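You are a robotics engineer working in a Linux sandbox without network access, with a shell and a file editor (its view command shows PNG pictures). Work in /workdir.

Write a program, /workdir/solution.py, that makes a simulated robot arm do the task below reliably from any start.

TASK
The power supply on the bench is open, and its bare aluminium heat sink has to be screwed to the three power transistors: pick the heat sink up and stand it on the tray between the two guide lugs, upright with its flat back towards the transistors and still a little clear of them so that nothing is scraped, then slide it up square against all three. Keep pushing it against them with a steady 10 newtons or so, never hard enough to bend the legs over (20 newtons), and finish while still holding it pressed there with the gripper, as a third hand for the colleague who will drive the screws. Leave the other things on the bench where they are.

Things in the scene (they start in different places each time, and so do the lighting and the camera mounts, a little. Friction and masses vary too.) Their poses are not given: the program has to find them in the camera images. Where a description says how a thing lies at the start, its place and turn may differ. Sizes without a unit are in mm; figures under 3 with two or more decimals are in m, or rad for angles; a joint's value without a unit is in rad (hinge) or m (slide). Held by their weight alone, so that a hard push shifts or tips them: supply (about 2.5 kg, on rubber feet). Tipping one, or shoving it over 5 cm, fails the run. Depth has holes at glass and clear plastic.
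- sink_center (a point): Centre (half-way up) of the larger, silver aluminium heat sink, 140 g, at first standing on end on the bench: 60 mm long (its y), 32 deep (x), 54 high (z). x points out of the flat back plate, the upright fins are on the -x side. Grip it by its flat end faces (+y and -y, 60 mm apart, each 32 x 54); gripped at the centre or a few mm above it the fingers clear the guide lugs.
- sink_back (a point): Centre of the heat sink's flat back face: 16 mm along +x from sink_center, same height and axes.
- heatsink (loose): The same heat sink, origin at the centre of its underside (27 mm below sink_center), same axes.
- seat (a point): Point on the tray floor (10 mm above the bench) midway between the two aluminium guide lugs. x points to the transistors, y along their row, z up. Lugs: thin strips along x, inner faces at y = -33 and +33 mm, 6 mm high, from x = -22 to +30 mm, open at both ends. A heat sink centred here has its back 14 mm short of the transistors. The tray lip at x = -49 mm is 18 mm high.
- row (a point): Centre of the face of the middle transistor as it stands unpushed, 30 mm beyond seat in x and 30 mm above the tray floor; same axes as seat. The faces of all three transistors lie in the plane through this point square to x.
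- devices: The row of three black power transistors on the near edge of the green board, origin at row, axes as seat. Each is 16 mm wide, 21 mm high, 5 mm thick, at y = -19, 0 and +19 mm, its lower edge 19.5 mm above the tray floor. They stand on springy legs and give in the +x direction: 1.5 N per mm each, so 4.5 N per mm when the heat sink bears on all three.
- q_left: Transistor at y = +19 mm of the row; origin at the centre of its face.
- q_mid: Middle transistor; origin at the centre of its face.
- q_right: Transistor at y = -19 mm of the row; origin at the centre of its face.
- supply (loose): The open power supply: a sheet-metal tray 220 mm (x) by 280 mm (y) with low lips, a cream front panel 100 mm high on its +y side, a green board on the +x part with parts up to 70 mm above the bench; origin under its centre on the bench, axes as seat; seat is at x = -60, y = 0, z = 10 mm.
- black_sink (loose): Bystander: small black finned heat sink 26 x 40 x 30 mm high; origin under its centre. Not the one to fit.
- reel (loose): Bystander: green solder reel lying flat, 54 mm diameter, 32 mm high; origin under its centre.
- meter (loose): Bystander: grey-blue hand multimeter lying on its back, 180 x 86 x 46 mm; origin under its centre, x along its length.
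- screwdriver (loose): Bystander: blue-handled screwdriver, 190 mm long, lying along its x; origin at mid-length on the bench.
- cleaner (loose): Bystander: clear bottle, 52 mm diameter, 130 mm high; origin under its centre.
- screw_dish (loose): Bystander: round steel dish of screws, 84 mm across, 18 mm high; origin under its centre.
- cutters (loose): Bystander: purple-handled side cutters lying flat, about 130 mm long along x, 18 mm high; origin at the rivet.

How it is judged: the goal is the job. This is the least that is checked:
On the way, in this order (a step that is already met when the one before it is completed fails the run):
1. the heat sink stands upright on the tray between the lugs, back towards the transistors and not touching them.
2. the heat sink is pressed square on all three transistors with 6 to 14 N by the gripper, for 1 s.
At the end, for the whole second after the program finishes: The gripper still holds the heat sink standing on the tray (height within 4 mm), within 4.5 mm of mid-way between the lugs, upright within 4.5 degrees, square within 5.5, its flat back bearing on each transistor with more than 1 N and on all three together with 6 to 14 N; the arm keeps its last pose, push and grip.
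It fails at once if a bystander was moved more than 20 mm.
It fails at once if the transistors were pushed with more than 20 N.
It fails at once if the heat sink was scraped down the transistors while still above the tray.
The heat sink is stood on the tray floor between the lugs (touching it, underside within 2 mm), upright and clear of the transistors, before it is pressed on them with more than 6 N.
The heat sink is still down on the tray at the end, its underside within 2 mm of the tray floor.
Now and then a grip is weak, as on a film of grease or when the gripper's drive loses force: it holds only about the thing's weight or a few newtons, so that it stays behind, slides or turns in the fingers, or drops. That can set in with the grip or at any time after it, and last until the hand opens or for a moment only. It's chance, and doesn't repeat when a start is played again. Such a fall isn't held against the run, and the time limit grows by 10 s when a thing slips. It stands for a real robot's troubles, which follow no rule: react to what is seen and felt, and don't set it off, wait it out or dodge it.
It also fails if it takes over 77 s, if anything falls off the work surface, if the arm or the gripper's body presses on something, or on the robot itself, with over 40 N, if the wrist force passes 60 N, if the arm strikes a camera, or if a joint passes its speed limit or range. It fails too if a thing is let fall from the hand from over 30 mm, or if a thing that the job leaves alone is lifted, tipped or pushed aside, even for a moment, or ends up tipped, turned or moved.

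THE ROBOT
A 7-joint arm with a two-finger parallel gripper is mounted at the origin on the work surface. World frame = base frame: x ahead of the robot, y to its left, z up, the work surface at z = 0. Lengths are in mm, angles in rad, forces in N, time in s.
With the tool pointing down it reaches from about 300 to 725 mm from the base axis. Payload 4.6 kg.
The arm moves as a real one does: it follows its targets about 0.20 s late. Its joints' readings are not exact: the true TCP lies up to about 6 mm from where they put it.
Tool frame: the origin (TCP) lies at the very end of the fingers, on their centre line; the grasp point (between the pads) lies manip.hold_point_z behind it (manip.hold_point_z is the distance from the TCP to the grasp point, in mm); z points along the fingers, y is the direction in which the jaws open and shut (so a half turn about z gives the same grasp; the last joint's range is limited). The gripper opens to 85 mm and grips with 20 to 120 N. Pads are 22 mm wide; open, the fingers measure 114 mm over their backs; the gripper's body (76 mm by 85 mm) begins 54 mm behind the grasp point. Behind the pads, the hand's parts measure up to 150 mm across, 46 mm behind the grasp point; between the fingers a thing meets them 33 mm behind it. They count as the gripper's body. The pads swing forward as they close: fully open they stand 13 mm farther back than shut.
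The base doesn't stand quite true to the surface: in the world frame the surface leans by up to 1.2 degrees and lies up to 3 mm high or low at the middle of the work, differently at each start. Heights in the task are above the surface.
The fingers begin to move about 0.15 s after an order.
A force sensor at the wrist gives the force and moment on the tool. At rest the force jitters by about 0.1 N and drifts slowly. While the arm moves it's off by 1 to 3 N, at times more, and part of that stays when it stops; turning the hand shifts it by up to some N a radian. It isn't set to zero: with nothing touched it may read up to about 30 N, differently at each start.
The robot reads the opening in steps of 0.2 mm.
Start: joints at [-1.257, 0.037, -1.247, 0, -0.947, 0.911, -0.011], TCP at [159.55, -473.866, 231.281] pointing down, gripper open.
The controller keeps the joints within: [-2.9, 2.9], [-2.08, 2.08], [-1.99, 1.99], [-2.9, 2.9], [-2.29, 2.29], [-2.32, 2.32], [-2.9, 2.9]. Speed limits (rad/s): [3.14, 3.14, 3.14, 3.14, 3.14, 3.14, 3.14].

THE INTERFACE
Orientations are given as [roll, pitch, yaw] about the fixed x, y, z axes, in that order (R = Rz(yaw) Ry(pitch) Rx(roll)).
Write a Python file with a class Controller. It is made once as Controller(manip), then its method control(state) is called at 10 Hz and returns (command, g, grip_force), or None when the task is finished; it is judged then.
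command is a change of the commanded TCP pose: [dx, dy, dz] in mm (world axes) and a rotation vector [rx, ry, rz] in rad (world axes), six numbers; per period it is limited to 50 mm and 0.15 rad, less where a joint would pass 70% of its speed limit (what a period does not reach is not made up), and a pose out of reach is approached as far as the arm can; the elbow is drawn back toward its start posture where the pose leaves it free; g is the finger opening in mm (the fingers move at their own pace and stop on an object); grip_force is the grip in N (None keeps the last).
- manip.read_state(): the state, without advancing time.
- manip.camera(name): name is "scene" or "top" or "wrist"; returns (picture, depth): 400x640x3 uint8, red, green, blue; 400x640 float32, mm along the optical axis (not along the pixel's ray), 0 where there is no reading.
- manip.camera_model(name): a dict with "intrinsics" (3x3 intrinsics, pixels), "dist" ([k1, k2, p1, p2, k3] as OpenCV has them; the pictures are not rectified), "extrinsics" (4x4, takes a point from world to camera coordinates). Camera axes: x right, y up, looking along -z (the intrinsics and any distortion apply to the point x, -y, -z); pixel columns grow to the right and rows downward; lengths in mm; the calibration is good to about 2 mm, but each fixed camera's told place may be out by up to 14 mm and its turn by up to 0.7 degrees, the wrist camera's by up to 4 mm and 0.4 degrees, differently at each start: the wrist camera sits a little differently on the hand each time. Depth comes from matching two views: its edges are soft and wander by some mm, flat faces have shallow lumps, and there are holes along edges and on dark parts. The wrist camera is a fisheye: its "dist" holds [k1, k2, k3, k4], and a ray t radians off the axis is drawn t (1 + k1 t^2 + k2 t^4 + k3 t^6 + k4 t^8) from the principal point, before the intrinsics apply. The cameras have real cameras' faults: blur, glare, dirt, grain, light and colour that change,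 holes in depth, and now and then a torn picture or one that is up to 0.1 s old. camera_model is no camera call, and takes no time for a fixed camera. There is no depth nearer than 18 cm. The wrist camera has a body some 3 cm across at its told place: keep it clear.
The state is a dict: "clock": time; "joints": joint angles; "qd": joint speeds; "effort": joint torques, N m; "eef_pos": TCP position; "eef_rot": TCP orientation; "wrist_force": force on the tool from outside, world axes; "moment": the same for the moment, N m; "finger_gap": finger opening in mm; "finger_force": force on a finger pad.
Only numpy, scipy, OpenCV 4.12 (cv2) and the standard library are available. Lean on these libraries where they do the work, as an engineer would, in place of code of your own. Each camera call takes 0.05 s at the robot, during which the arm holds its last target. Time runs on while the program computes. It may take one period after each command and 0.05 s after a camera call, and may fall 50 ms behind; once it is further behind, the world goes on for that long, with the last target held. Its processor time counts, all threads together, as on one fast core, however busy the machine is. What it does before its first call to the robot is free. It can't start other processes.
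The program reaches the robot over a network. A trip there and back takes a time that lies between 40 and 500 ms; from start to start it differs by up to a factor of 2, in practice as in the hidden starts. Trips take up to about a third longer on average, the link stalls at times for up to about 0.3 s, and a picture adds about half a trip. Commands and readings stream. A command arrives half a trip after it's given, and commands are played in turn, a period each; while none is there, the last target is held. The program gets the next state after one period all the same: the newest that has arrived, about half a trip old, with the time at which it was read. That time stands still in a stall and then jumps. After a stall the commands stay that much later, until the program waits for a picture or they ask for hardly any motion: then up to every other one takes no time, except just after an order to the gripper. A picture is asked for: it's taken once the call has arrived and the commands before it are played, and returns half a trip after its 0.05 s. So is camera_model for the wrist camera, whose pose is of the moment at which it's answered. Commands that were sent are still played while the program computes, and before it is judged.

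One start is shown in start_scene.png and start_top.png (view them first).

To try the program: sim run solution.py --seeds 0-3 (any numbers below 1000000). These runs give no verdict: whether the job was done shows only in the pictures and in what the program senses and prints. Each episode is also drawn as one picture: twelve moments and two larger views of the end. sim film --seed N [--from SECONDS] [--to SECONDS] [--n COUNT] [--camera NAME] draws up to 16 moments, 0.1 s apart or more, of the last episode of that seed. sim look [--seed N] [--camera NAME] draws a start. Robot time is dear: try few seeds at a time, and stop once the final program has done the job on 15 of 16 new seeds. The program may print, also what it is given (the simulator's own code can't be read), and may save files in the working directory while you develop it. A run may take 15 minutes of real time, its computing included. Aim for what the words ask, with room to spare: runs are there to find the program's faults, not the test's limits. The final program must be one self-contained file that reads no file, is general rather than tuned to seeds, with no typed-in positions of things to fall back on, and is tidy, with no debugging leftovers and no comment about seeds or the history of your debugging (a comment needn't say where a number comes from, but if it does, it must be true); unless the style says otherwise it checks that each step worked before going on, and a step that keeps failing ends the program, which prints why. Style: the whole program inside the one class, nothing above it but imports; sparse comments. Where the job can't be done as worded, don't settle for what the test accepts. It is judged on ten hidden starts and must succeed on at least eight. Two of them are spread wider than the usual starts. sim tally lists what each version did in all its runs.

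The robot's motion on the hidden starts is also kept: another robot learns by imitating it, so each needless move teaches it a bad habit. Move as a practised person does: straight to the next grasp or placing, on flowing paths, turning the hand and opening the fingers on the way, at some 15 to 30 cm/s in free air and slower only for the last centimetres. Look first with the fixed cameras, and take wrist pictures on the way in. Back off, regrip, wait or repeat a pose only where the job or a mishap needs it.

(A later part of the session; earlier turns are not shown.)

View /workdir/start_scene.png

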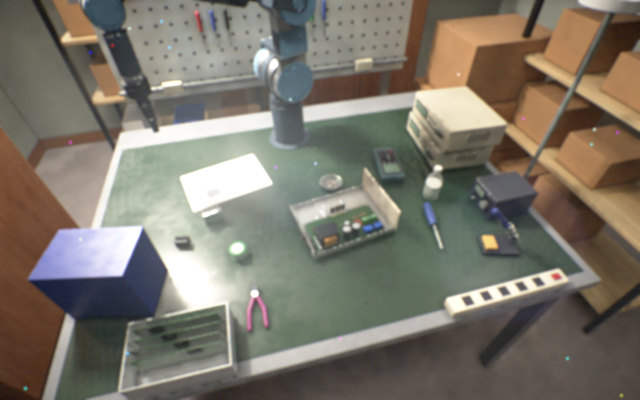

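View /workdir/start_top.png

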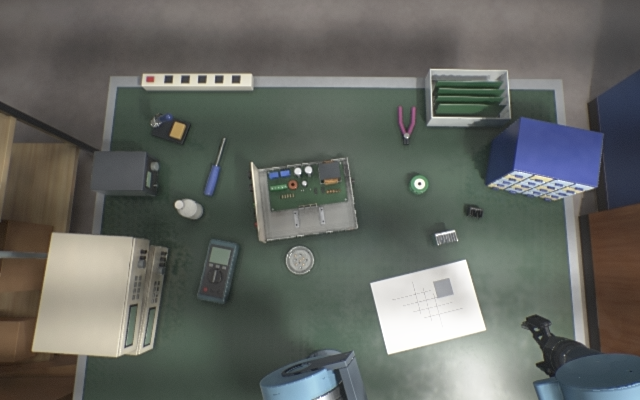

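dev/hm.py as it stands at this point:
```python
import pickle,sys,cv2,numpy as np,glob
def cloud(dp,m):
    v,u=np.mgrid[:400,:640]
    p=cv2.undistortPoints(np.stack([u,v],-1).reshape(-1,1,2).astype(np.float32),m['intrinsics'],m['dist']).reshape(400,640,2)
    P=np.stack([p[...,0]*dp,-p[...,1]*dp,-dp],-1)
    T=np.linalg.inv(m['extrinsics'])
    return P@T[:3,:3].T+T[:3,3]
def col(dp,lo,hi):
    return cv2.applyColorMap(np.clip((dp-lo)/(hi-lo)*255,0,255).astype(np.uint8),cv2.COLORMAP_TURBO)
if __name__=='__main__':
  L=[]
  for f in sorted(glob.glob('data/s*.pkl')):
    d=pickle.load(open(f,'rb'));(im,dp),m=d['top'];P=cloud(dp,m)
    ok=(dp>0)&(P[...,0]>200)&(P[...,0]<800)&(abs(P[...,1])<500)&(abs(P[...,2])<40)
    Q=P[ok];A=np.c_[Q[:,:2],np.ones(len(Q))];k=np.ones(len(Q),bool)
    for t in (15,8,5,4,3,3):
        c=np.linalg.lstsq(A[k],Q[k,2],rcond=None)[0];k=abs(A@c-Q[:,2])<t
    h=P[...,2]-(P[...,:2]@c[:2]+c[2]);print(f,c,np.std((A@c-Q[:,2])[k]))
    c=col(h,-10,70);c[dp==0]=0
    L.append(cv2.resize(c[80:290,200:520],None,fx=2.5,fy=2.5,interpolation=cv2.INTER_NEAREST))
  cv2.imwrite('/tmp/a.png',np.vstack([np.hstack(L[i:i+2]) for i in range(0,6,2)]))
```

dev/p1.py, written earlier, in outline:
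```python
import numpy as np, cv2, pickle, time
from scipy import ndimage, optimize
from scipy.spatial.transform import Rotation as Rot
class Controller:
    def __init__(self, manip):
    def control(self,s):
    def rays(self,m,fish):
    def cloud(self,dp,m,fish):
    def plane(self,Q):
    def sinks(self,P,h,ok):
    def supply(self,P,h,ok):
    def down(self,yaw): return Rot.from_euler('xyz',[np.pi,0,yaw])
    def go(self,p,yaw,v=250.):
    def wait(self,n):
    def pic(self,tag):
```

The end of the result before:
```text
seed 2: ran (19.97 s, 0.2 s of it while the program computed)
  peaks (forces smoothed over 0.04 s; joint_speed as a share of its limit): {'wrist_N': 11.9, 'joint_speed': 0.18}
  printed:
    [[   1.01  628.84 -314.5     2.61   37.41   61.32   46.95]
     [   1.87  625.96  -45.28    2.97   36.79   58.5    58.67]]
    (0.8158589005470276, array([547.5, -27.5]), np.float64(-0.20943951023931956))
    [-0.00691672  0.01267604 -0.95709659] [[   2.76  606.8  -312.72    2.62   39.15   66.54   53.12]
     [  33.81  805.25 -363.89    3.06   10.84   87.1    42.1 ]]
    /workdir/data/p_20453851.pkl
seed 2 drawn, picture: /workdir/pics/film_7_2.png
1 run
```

```bash
cd /workdir; mv data/p_20453851.pkl data/p2.pkl; cat > dev/vp.py <<'E'
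import pickle,sys,cv2,numpy as np
sys.path.insert(0,'dev')
from hm import col
from scipy.spatial.transform import Rotation as R
d=pickle.load(open(sys.argv[1],'rb'));L=[]
for tag,im,dp,m,s in d['pics'][1:]:
    T=np.eye(4);T[:3,:3]=R.from_euler('xyz',s['eef_rot']).as_matrix();T[:3,3]=s['eef_pos']
    X=np.linalg.inv(T)@np.linalg.inv(m['extrinsics'])
    print(tag,s['clock'],s['eef_pos'].round(1),s['finger_gap'],s['finger_force'],s['wrist_force'].round(1),X[:3,3].round(2),R.from_matrix(X[:3,:3]).as_euler('xyz',degrees=True).round(2))
    c=col(dp,150,350);c[dp==0]=0
    L.append(np.hstack([cv2.resize(a[110:330,200:480],None,fx=1.5,fy=1.5,interpolation=cv2.INTER_CUBIC) for a in (im[...,::-1],c)]))
while len(L)%2: L.append(L[0]*0)
cv2.imwrite('/tmp/a.png',np.vstack([np.hstack(L[i:i+2]) for i in range(0,len(L),2)]))
E
python3 dev/vp.py data/p2.pkl
```

View /tmp/a.png

View /workdir/pics/film_7_2.png

```text
a 4.1917 [ 603.1 -299.4  150.3] 84.923 0.0 [ -0.7  -5.4 -21.9] [  68.69  -19.2  -142.02] [1.6463e+02 5.0000e-02 9.0010e+01]
b 5.6417 [ 611.8 -304.5  110.3] 84.923 0.0 [ -0.6  -5.3 -21.8] [  68.7   -19.2  -142.04] [1.6463e+02 5.0000e-02 9.0010e+01]
c 7.15 [ 607.  -313.    66.2] 84.923 0.0 [ -0.6  -5.3 -21.8] [  68.74  -19.19 -142.07] [1.6464e+02 4.0000e-02 9.0010e+01]
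d 9.0667 [ 606.8 -312.9   -1.1] 84.923 0.0 [ -0.5  -5.8 -22. ] [  68.69  -19.18 -142.02] [1.6463e+02 5.0000e-02 9.0010e+01]
e 10.6917 [ 6.070e+02 -3.131e+02 -6.000e-01] 59.495 65.61217188835144 [  0.2  -6.3 -16.4] [  68.7   -19.2  -142.03] [1.6463e+02 4.0000e-02 9.0010e+01]
f 12.825 [ 606.6 -312.9   81.1] 59.332 65.30775189399719 [ -0.5  -5.5 -23.4] [  68.7   -19.19 -142.02] [1.6463e+02 5.0000e-02 9.0010e+01]
g 15.7333 [449.6  -6.9 100.2] 59.332 65.05289554595947 [ -0.5  -5.4 -23.1] [  68.69  -19.19 -142.  ] [1.6463e+02 4.0000e-02 9.0010e+01]
h 17.1917 [469.7 -11.1  80.4] 59.332 65.05278825759888 [ -0.7  -5.4 -23.5] [  68.68  -19.19 -141.99] [1.6463e+02 5.0000e-02 9.0010e+01]
i 18.6333 [474.3 -12.2  60.3] 59.332 65.05424737930298 [ -0.5  -5.1 -23.5] [  68.7   -19.19 -142.02] [1.6463e+02 4.0000e-02 9.0010e+01]
```

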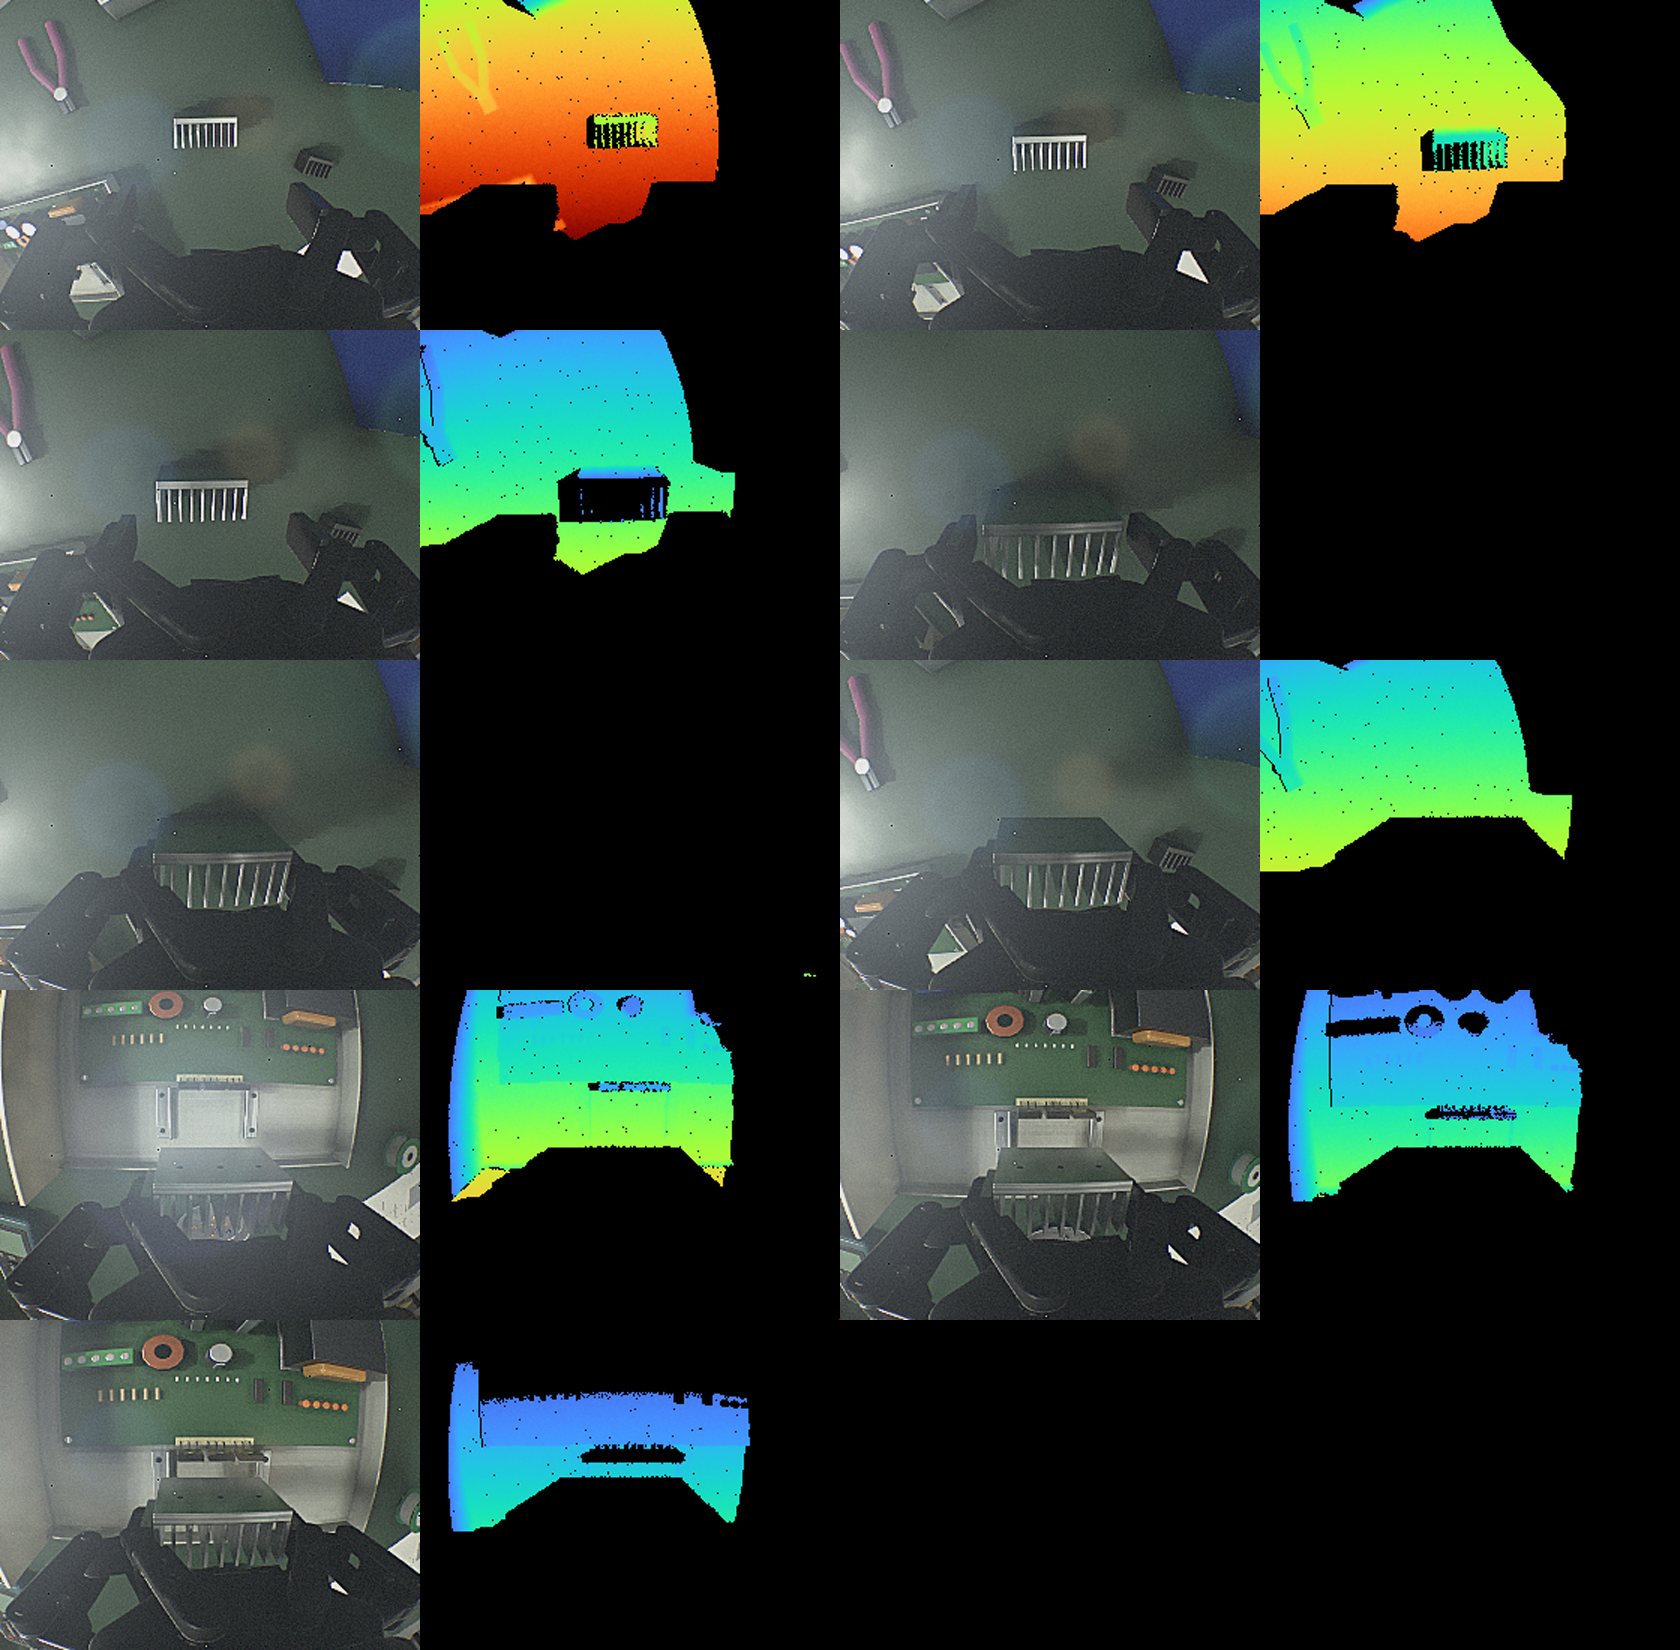

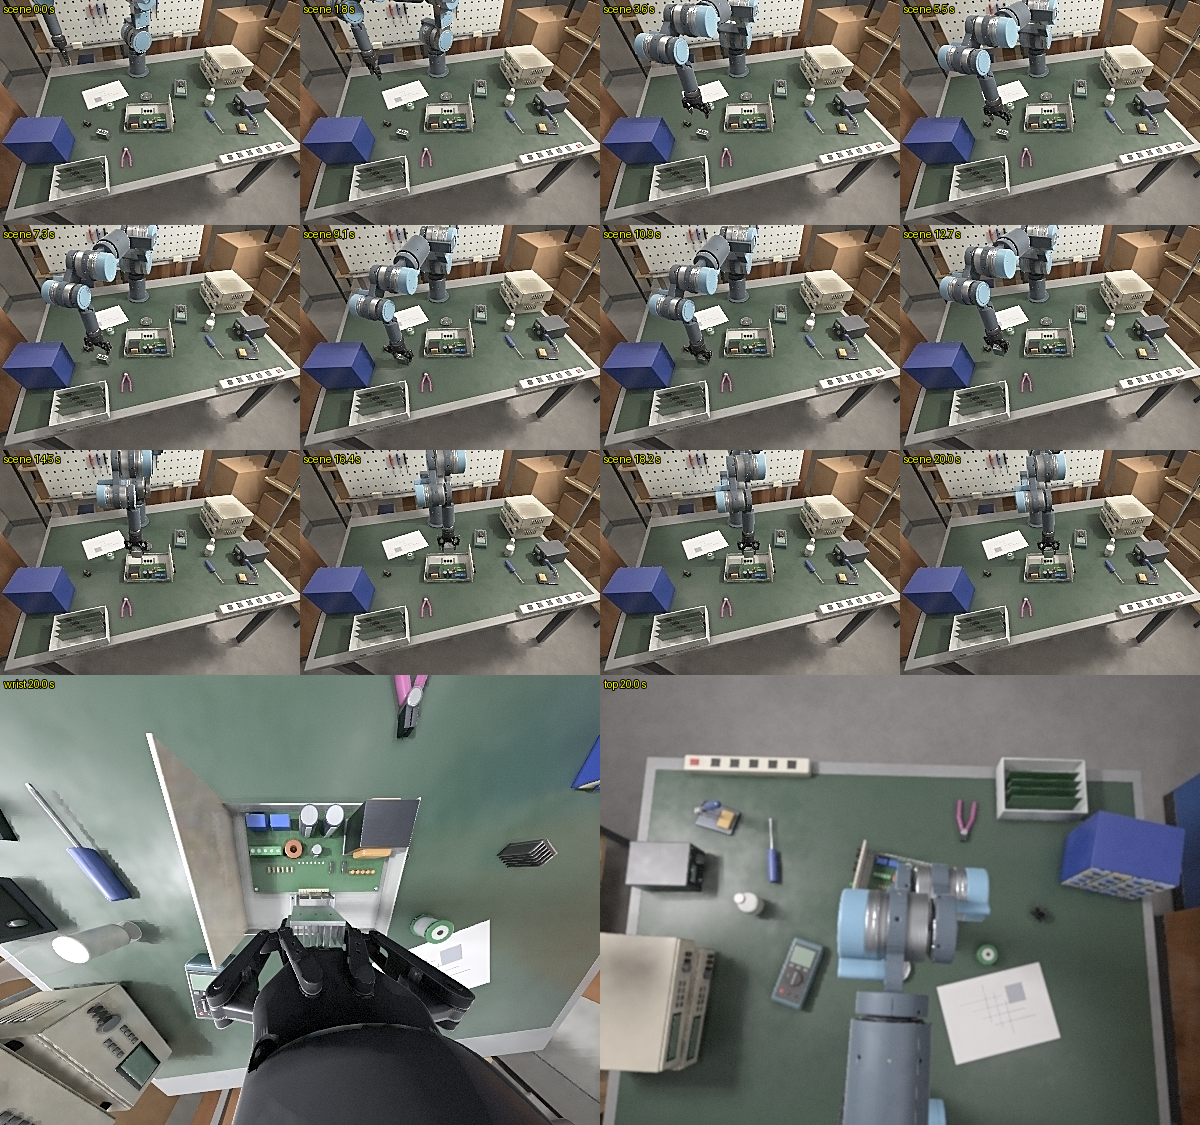

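```bash
cd /workdir; cat > dev/rect.py <<'E'
import pickle,sys,cv2,numpy as np
sys.path.insert(0,'dev')
from p1 import Controller
from hm import col
C=Controller(None)
d=pickle.load(open('data/p2.pkl','rb'));pics={p[0]:p[1:] for p in d['pics']}
def proj(P,m):
    Q=P.reshape(-1,3)@m['extrinsics'][:3,:3].T+m['extrinsics'][:3,3];Q=Q*[1,-1,-1]
    return cv2.fisheye.projectPoints(Q[:,None],np.zeros(3),np.zeros(3),m['intrinsics'],m['dist'])[0].reshape(*P.shape[:-1],2).astype(np.float32)
def rect(im,m,o,yaw,c,h,xs,ys):
    X,Y=np.meshgrid(xs,ys,indexing='ij');x=o[0]+X*np.cos(yaw)-Y*np.sin(yaw);y=o[1]+X*np.sin(yaw)+Y*np.cos(yaw)
    uv=proj(np.dstack([x,y,c[0]*x+c[1]*y+c[2]+h]),m);return cv2.remap(im,uv,None,cv2.INTER_CUBIC)
a=-0.20944;e=np.array([np.cos(a),np.sin(a)]);seat=np.array([547.5,-27.5])-60*e
im,dp,m,s=pics['g'];P,ok=C.cloud(dp,m,True)
l=(P[...,:2]-seat)@np.array([e,[-e[1],e[0]]]).T
k=ok&(abs(l[...,1])<115)&(l[...,0]>-50)&(l[...,0]<5);c=C.plane(P[k]);print(c,c@[*seat,1])
h=P[...,2]-P[...,:2]@c[:2]-c[2];k=ok&(abs(l[...,1])<90)&(l[...,0]>35)&(l[...,0]<70);hb=np.median(h[k]);print('board',hb,C.plane(P[k]))
xs=np.arange(120,-80,-.25);ys=np.arange(150,-150,-.25)
A=rect(im[...,::-1],m,seat,a,c,hb,xs[:560],ys);B=rect(im[...,::-1],m,seat,a,c,3,xs[200:],ys)
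H=col(h,-12,45);H[~ok]=0;D=rect(H,m,seat,a,c,hb,xs[200:],ys)
cv2.imwrite('/tmp/a.png',np.vstack([A,B,D]))
L=[]
for t in 'abc':
    im,dp,m,s=pics[t];P,ok=C.cloud(dp,m,True);ok&=np.linalg.norm(P[...,:2]-[607,-313],axis=-1)<200;c=C.plane(P[ok]);print(t,c,c@[607,-313,1])
    L.append(rect(im[...,::-1],m,[606.8,-312.7],2.62-np.pi,c,54,np.arange(40,-40,-.2),np.arange(50,-50,-.2)))
for t in 'egi':
    im,dp,m,s=pics[t];L.append(rect(im[...,::-1],m,s['eef_pos'],s['eef_rot'][2],[0,0,s['eef_pos'][2]],46,np.arange(40,-40,-.2),np.arange(50,-50,-.2)))
cv2.imwrite('/tmp/b.png',np.vstack([np.hstack(L[:3]),np.hstack(L[3:])]))
for s,p,R,g in d['log'][::1]:
    if 8<s['clock']<15.8: print(round(s['clock'],2),p.round(1),(s['eef_pos']-p).round(2),s['wrist_force'].round(1),s['moment'].round(3),round(s['finger_gap'],1),round(s['finger_force'],1))
E
python3 dev/rect.py
```

View /tmp/a.png

View /tmp/b.png

```text
[-4.01461035e-03  7.54394441e-03  7.31458107e+00] 5.2388449712913765
board 9.485758766604356 [2.03842789e-04 6.86901533e-03 1.44952522e+01]
a [-0.00695414  0.01252034 -0.84138834] -8.981416009514222
b [-0.00691125  0.01266696 -0.96338024] -9.123270211203742
c [-0.00732194  0.01279719 -0.8584689 ] -9.30840569281845
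8.05 [ 6.068e+02 -3.127e+02  4.000e-01] [-0.04 -0.19 27.77] [ -0.6  -5.2 -21.5] [ 0.306 -0.2    0.043] 84.9 0.0
8.14 [ 606.8 -312.7   -1.1] [-2.000e-02 -1.900e-01  2.161e+01] [ -0.6  -5.4 -21.6] [ 0.318 -0.2    0.047] 84.9 0.0
8.23 [ 606.8 -312.7   -1.1] [-0.02 -0.19 14.58] [ -0.6  -5.4 -21.9] [ 0.318 -0.199  0.034] 84.9 0.0
8.33 [ 606.8 -312.7   -1.1] [-0.04 -0.19  8.27] [ -0.6  -5.5 -22.1] [ 0.322 -0.196  0.047] 84.9 0.0
8.44 [ 606.8 -312.7   -1.1] [-0.06 -0.19  3.69] [ -0.1  -6.  -22.3] [ 0.318 -0.199  0.039] 84.9 0.0
8.55 [ 606.8 -312.7   -1.1] [ 0.01 -0.21  1.54] [ -0.4  -5.4 -22.3] [ 0.314 -0.193  0.046] 84.9 0.0
8.64 [ 606.8 -312.7   -1.1] [ 0.11 -0.26  0.89] [ -0.4  -5.9 -22.1] [ 0.316 -0.196  0.033] 84.9 0.0
8.72 [ 606.8 -312.7   -1.1] [ 0.25 -0.34  0.66] [ -0.3  -5.5 -22.3] [ 0.31  -0.2    0.043] 84.9 0.0
9.18 [ 606.8 -312.7   -1.1] [-0.16 -0.14 -0.02] [ -0.4  -5.4 -22.1] [ 0.307 -0.194  0.046] 84.9 0.0
9.25 [ 606.8 -312.7   -1.1] [-0.18 -0.11 -0.04] [ -0.4  -5.5 -22.1] [ 0.328 -0.205  0.05 ] 84.9 0.0
9.36 [ 606.8 -312.7   -1.1] [-0.25 -0.1  -0.08] [ -0.4  -5.6 -22.2] [ 0.317 -0.201  0.038] 81.7 0.0
9.47 [ 606.8 -312.7   -1.1] [-0.11 -0.15  0.08] [ -0.3  -5.6 -22. ] [ 0.307 -0.199  0.023] 65.9 0.0
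9.57 [ 606.8 -312.7   -1.1] [ 0.33 -0.48  0.64] [ -0.6  -5.2 -23.5] [ 0.348 -0.16   0.049] 59.3 65.3
9.62 [ 606.8 -312.7   -1.1] [ 0.21 -0.41  0.49] [ -0.   -5.9 -18.2] [ 0.354 -0.384  0.013] 59.5 65.6
9.76 [ 606.8 -312.7   -1.1] [ 0.21 -0.42  0.5 ] [ -0.3  -6.1 -18. ] [ 0.34  -0.355  0.023] 59.5 65.6
9.88 [ 606.8 -312.7   -1.1] [ 0.21 -0.43  0.5 ] [ -0.   -6.4 -17.3] [ 0.336 -0.407  0.017] 59.5 65.6
9.97 [ 606.8 -312.7   -1.1] [ 0.22 -0.42  0.49] [  0.   -6.2 -16.7] [ 0.324 -0.418  0.015] 59.5 65.6
10.07 [ 606.8 -312.7   -1.1] [ 0.19 -0.43  0.47] [ -0.   -6.4 -16.8] [ 0.329 -0.411  0.021] 59.5 65.6
10.16 [ 606.8 -312.7   -1.1] [ 0.21 -0.41  0.49] [  0.1  -6.1 -16.8] [ 0.336 -0.41   0.015] 59.5 65.6
10.27 [ 606.8 -312.7   -1.1] [ 0.21 -0.42  0.47] [  0.1  -6.3 -16.8] [ 0.315 -0.404  0.007] 59.5 65.6
10.37 [ 6.068e+02 -3.127e+02  3.000e-01] [ 0.2  -0.43 -0.9 ] [ -0.   -6.2 -16.6] [ 0.324 -0.41   0.014] 59.5 65.6
10.79 [ 606.8 -312.7    4.1] [ 0.2  -0.43 -4.73] [ -0.   -6.2 -16.7] [ 0.322 -0.412  0.014] 59.5 65.6
10.89 [ 606.8 -312.7   10. ] [  0.21  -0.4  -10.59] [  0.4  -6.2 -18.1] [ 0.304 -0.428  0.025] 59.5 65.7
10.98 [ 606.8 -312.7   17.4] [-1.0e-02 -3.0e-01 -1.8e+01] [ -0.4  -5.4 -23.1] [ 0.321 -0.226  0.042] 59.3 65.4
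11.09 [ 606.8 -312.7   25.9] [-6.300e-01  2.000e-02 -2.515e+01] [ -1.   -5.3 -23.9] [ 0.326 -0.174  0.039] 59.3 65.3
11.19 [ 606.8 -312.7   35.2] [ -0.43  -0.1  -29.83] [ -0.6  -5.6 -23.4] [ 0.323 -0.195  0.042] 59.3 65.3
11.3 [ 606.8 -312.7   44.6] [ -0.14  -0.22 -32.28] [ -0.9  -5.3 -23.6] [ 0.322 -0.185  0.044] 59.3 65.3
11.39 [ 606.8 -312.7   53.8] [ -0.05  -0.29 -34.45] [ -0.9  -6.1 -24. ] [ 0.326 -0.201  0.043] 59.3 65.3
11.49 [ 606.8 -312.7   62.4] [  0.05  -0.36 -34.45] [ -0.8  -5.6 -24.1] [ 0.319 -0.193  0.048] 59.3 65.3
11.59 [ 606.8 -312.7   69.8] [  0.09  -0.35 -32.82] [ -0.1  -5.3 -24.1] [ 0.321 -0.187  0.026] 59.3 65.3
11.68 [ 606.8 -312.7   75.7] [  0.13  -0.36 -30.25] [ -0.9  -5.6 -24. ] [ 0.316 -0.197  0.042] 59.3 65.3
11.79 [ 606.8 -312.7   79.5] [  0.12  -0.38 -24.49] [ -0.7  -5.4 -23. ] [ 0.321 -0.193  0.039] 59.3 65.3
11.9 [ 606.8 -312.7   80.9] [  0.11  -0.38 -17.13] [ -0.8  -5.6 -23. ] [ 0.327 -0.184  0.038] 59.3 65.3
11.98 [ 606.8 -312.7   80.9] [  0.1   -0.37 -11.34] [ -0.8  -5.2 -23. ] [ 0.317 -0.195  0.04 ] 59.3 65.3
12.09 [ 606.8 -312.7   80.9] [ 0.09 -0.35 -5.51] [ -0.7  -5.2 -23.4] [ 0.327 -0.191  0.051] 59.3 65.3
12.2 [ 606.8 -312.7   80.9] [ 0.06 -0.36 -2.06] [ -0.4  -5.6 -23.3] [ 0.329 -0.2    0.041] 59.3 65.3
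12.3 [ 606.8 -312.7   80.9] [-0.02 -0.28 -0.73] [ -0.5  -5.4 -23.5] [ 0.319 -0.198  0.045] 59.3 65.3
12.39 [ 606.8 -312.7   80.9] [-0.1  -0.25 -0.25] [ -0.5  -5.5 -23.5] [ 0.327 -0.186  0.042] 59.3 65.3
12.5 [ 605.8 -310.7   81. ] [ 0.82 -2.22 -0.16] [ -0.5  -5.8 -23.9] [ 0.325 -0.188  0.046] 59.3 65.3
12.92 [ 602.8 -304.9   81.4] [ 3.91 -8.05 -0.17] [ -0.7  -5.5 -23.6] [ 0.319 -0.193  0.039] 59.3 65.3
13.02 [ 598.1 -295.8   81.9] [  8.71 -17.24  -0.53] [ -0.5  -5.8 -23.7] [ 0.311 -0.198  0.04 ] 59.3 65.3
13.12 [ 591.9 -283.6   82.7] [ 14.71 -28.5   -0.75] [ -0.3  -5.7 -23.6] [ 0.299 -0.207  0.045] 59.3 65.3
13.22 [ 584.3 -268.9   83.6] [ 20.62 -39.9   -1.71] [ -0.3  -6.1 -23.9] [ 0.3   -0.202  0.049] 59.3 65.3
13.32 [ 575.7 -252.1   84.7] [ 25.65 -49.97  -2.59] [ -0.1  -5.3 -24. ] [ 0.295 -0.2    0.042] 59.3 65.3
13.42 [ 566.1 -233.4   85.8] [ 30.94 -60.09  -3.18] [ -0.6  -6.  -23.6] [ 0.298 -0.21   0.045] 59.3 65.3
13.53 [ 555.8 -213.3   87.1] [ 34.71 -67.    -3.47] [  0.1  -5.4 -23.8] [ 0.305 -0.195  0.038] 59.3 65.3
13.61 [ 545.  -192.3   88.4] [ 39.42 -75.91  -3.93] [ -0.9  -7.1 -23.4] [ 0.298 -0.194  0.049] 59.3 65.2
13.72 [ 533.9 -170.6   89.8] [ 40.8  -78.3   -3.95] [ -1.   -6.  -24.1] [ 0.322 -0.174  0.036] 59.3 65.2
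13.82 [ 522.6 -148.8   91.1] [ 43.   -82.29  -4.12] [ -0.5  -6.9 -24. ] [ 0.32  -0.181  0.033] 59.3 65.2
13.93 [ 511.5 -127.2   92.5] [ 44.17 -84.34  -4.2 ] [ -0.3  -4.9 -22.8] [ 0.326 -0.162  0.035] 59.3 65.2
14.01 [ 500.7 -106.1   93.8] [ 46.22 -88.16  -4.39] [ -1.3  -6.6 -23.3] [ 0.343 -0.169  0.04 ] 59.3 65.1
14.12 [490.4 -86.   95. ] [ 44.72 -85.06  -4.16] [  0.6  -5.3 -23.4] [ 0.353 -0.147  0.034] 59.3 65.1
14.22 [480.8 -67.4  96.2] [ 42.32 -80.29  -3.87] [ -1.3  -5.7 -23.8] [ 0.347 -0.138  0.02 ] 59.3 65.1
14.32 [472.2 -50.5  97.3] [ 40.91 -77.57  -3.72] [  0.3  -4.7 -24. ] [ 0.365 -0.139  0.031] 59.3 65.1
14.43 [464.6 -35.8  98.2] [ 36.86 -69.73  -3.29] [ -0.1  -6.  -23.3] [ 0.368 -0.114  0.02 ] 59.3 65.1
14.53 [458.4 -23.7  98.9] [ 32.85 -62.13  -2.89] [ -1.9  -5.6 -24.5] [ 0.369 -0.115  0.019] 59.3 65.1
14.62 [453.7 -14.5  99.5] [ 28.82 -54.45  -2.45] [ -1.1  -4.5 -23. ] [ 0.385 -0.102  0.027] 59.3 65.1
14.72 [450.7  -8.7  99.9] [ 22.41 -42.29  -1.78] [ -0.9  -4.8 -23. ] [ 0.392 -0.095  0.021] 59.3 65.1
14.82 [449.7  -6.7 100. ] [ 15.98 -30.04  -1.12] [ -1.   -4.9 -23.7] [ 0.388 -0.094  0.024] 59.3 65.1
14.93 [449.7  -6.7 100. ] [  9.83 -18.37  -0.54] [ -1.9  -4.7 -23.4] [ 0.398 -0.08   0.024] 59.3 65.1
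15.02 [449.7  -6.7 100. ] [  5.52 -10.32  -0.17] [ -1.3  -5.4 -23.3] [ 0.403 -0.08   0.021] 59.3 65.1
15.11 [449.7  -6.7 100. ] [ 2.71 -5.06  0.07] [ -1.5  -4.7 -23.4] [ 0.39  -0.094  0.019] 59.3 65.1
15.21 [449.7  -6.7 100. ] [ 1.15 -2.15  0.18] [ -0.3  -4.7 -23.8] [ 0.374 -0.092  0.027] 59.3 65.1
15.31 [449.7  -6.7 100. ] [ 0.51 -0.98  0.23] [ -0.5  -5.3 -23.4] [ 0.373 -0.099  0.017] 59.3 65.1
15.43 [451.1  -7.   98.5] [-1.22 -0.22  1.68] [ -0.4  -5.2 -23.5] [ 0.362 -0.101  0.031] 59.3 65.1
```

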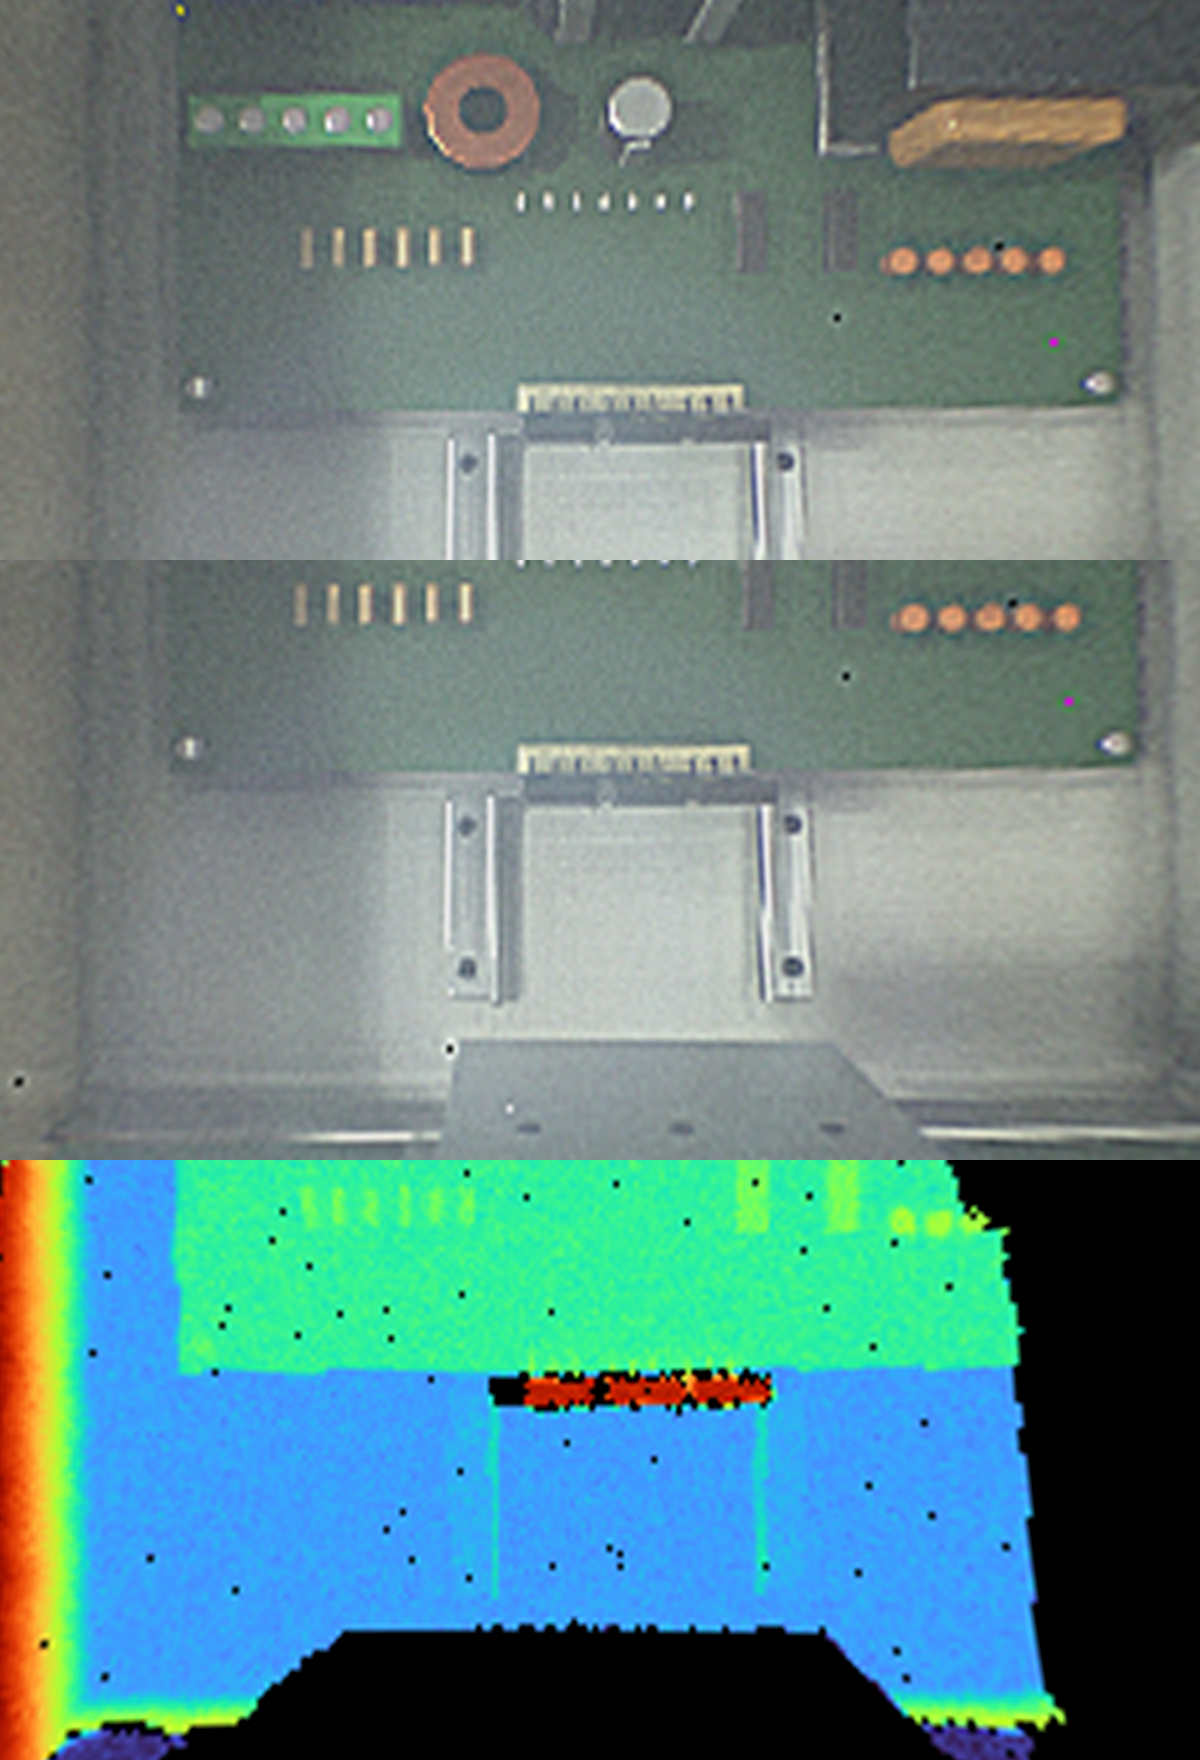

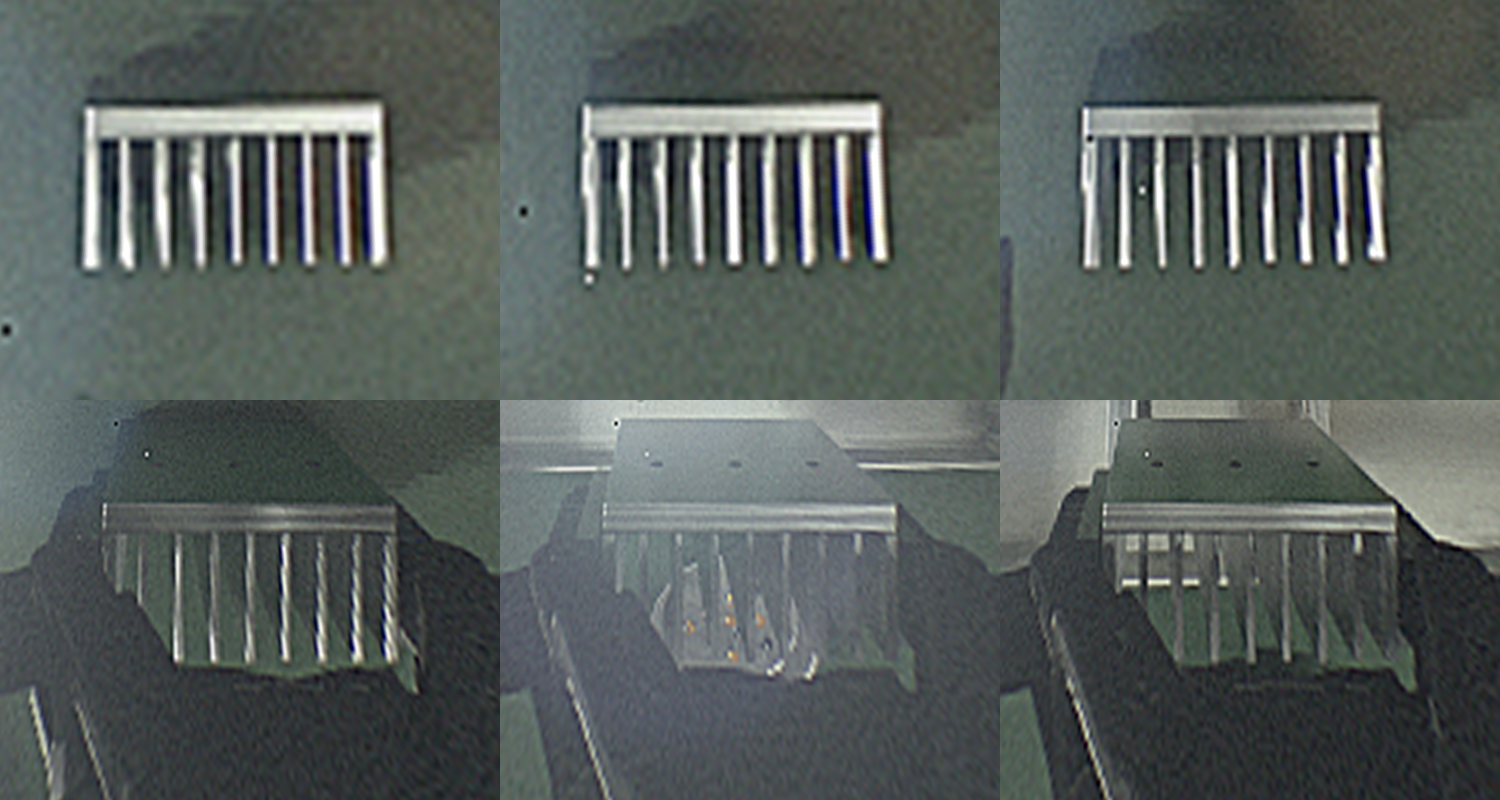

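```bash
cd /workdir; time (for s in $(seq 14 61); do sim look --seed $s --camera top >/dev/null; done); python3 -c "
import cv2,numpy as np
L=[cv2.putText(cv2.imread(f'pics/look_{s}.png')[90:300,230:540].copy(),str(s),(2,14),0,.5,(0,255,255),2) for s in range(14,62)]
cv2.imwrite('/tmp/a.png',np.vstack([np.hstack(L[i:i+6]) for i in range(0,48,6)]))"
```

View /tmp/a.png

```text

real	3m1.612s
user	0m1.849s
sys	0m0.440s
```

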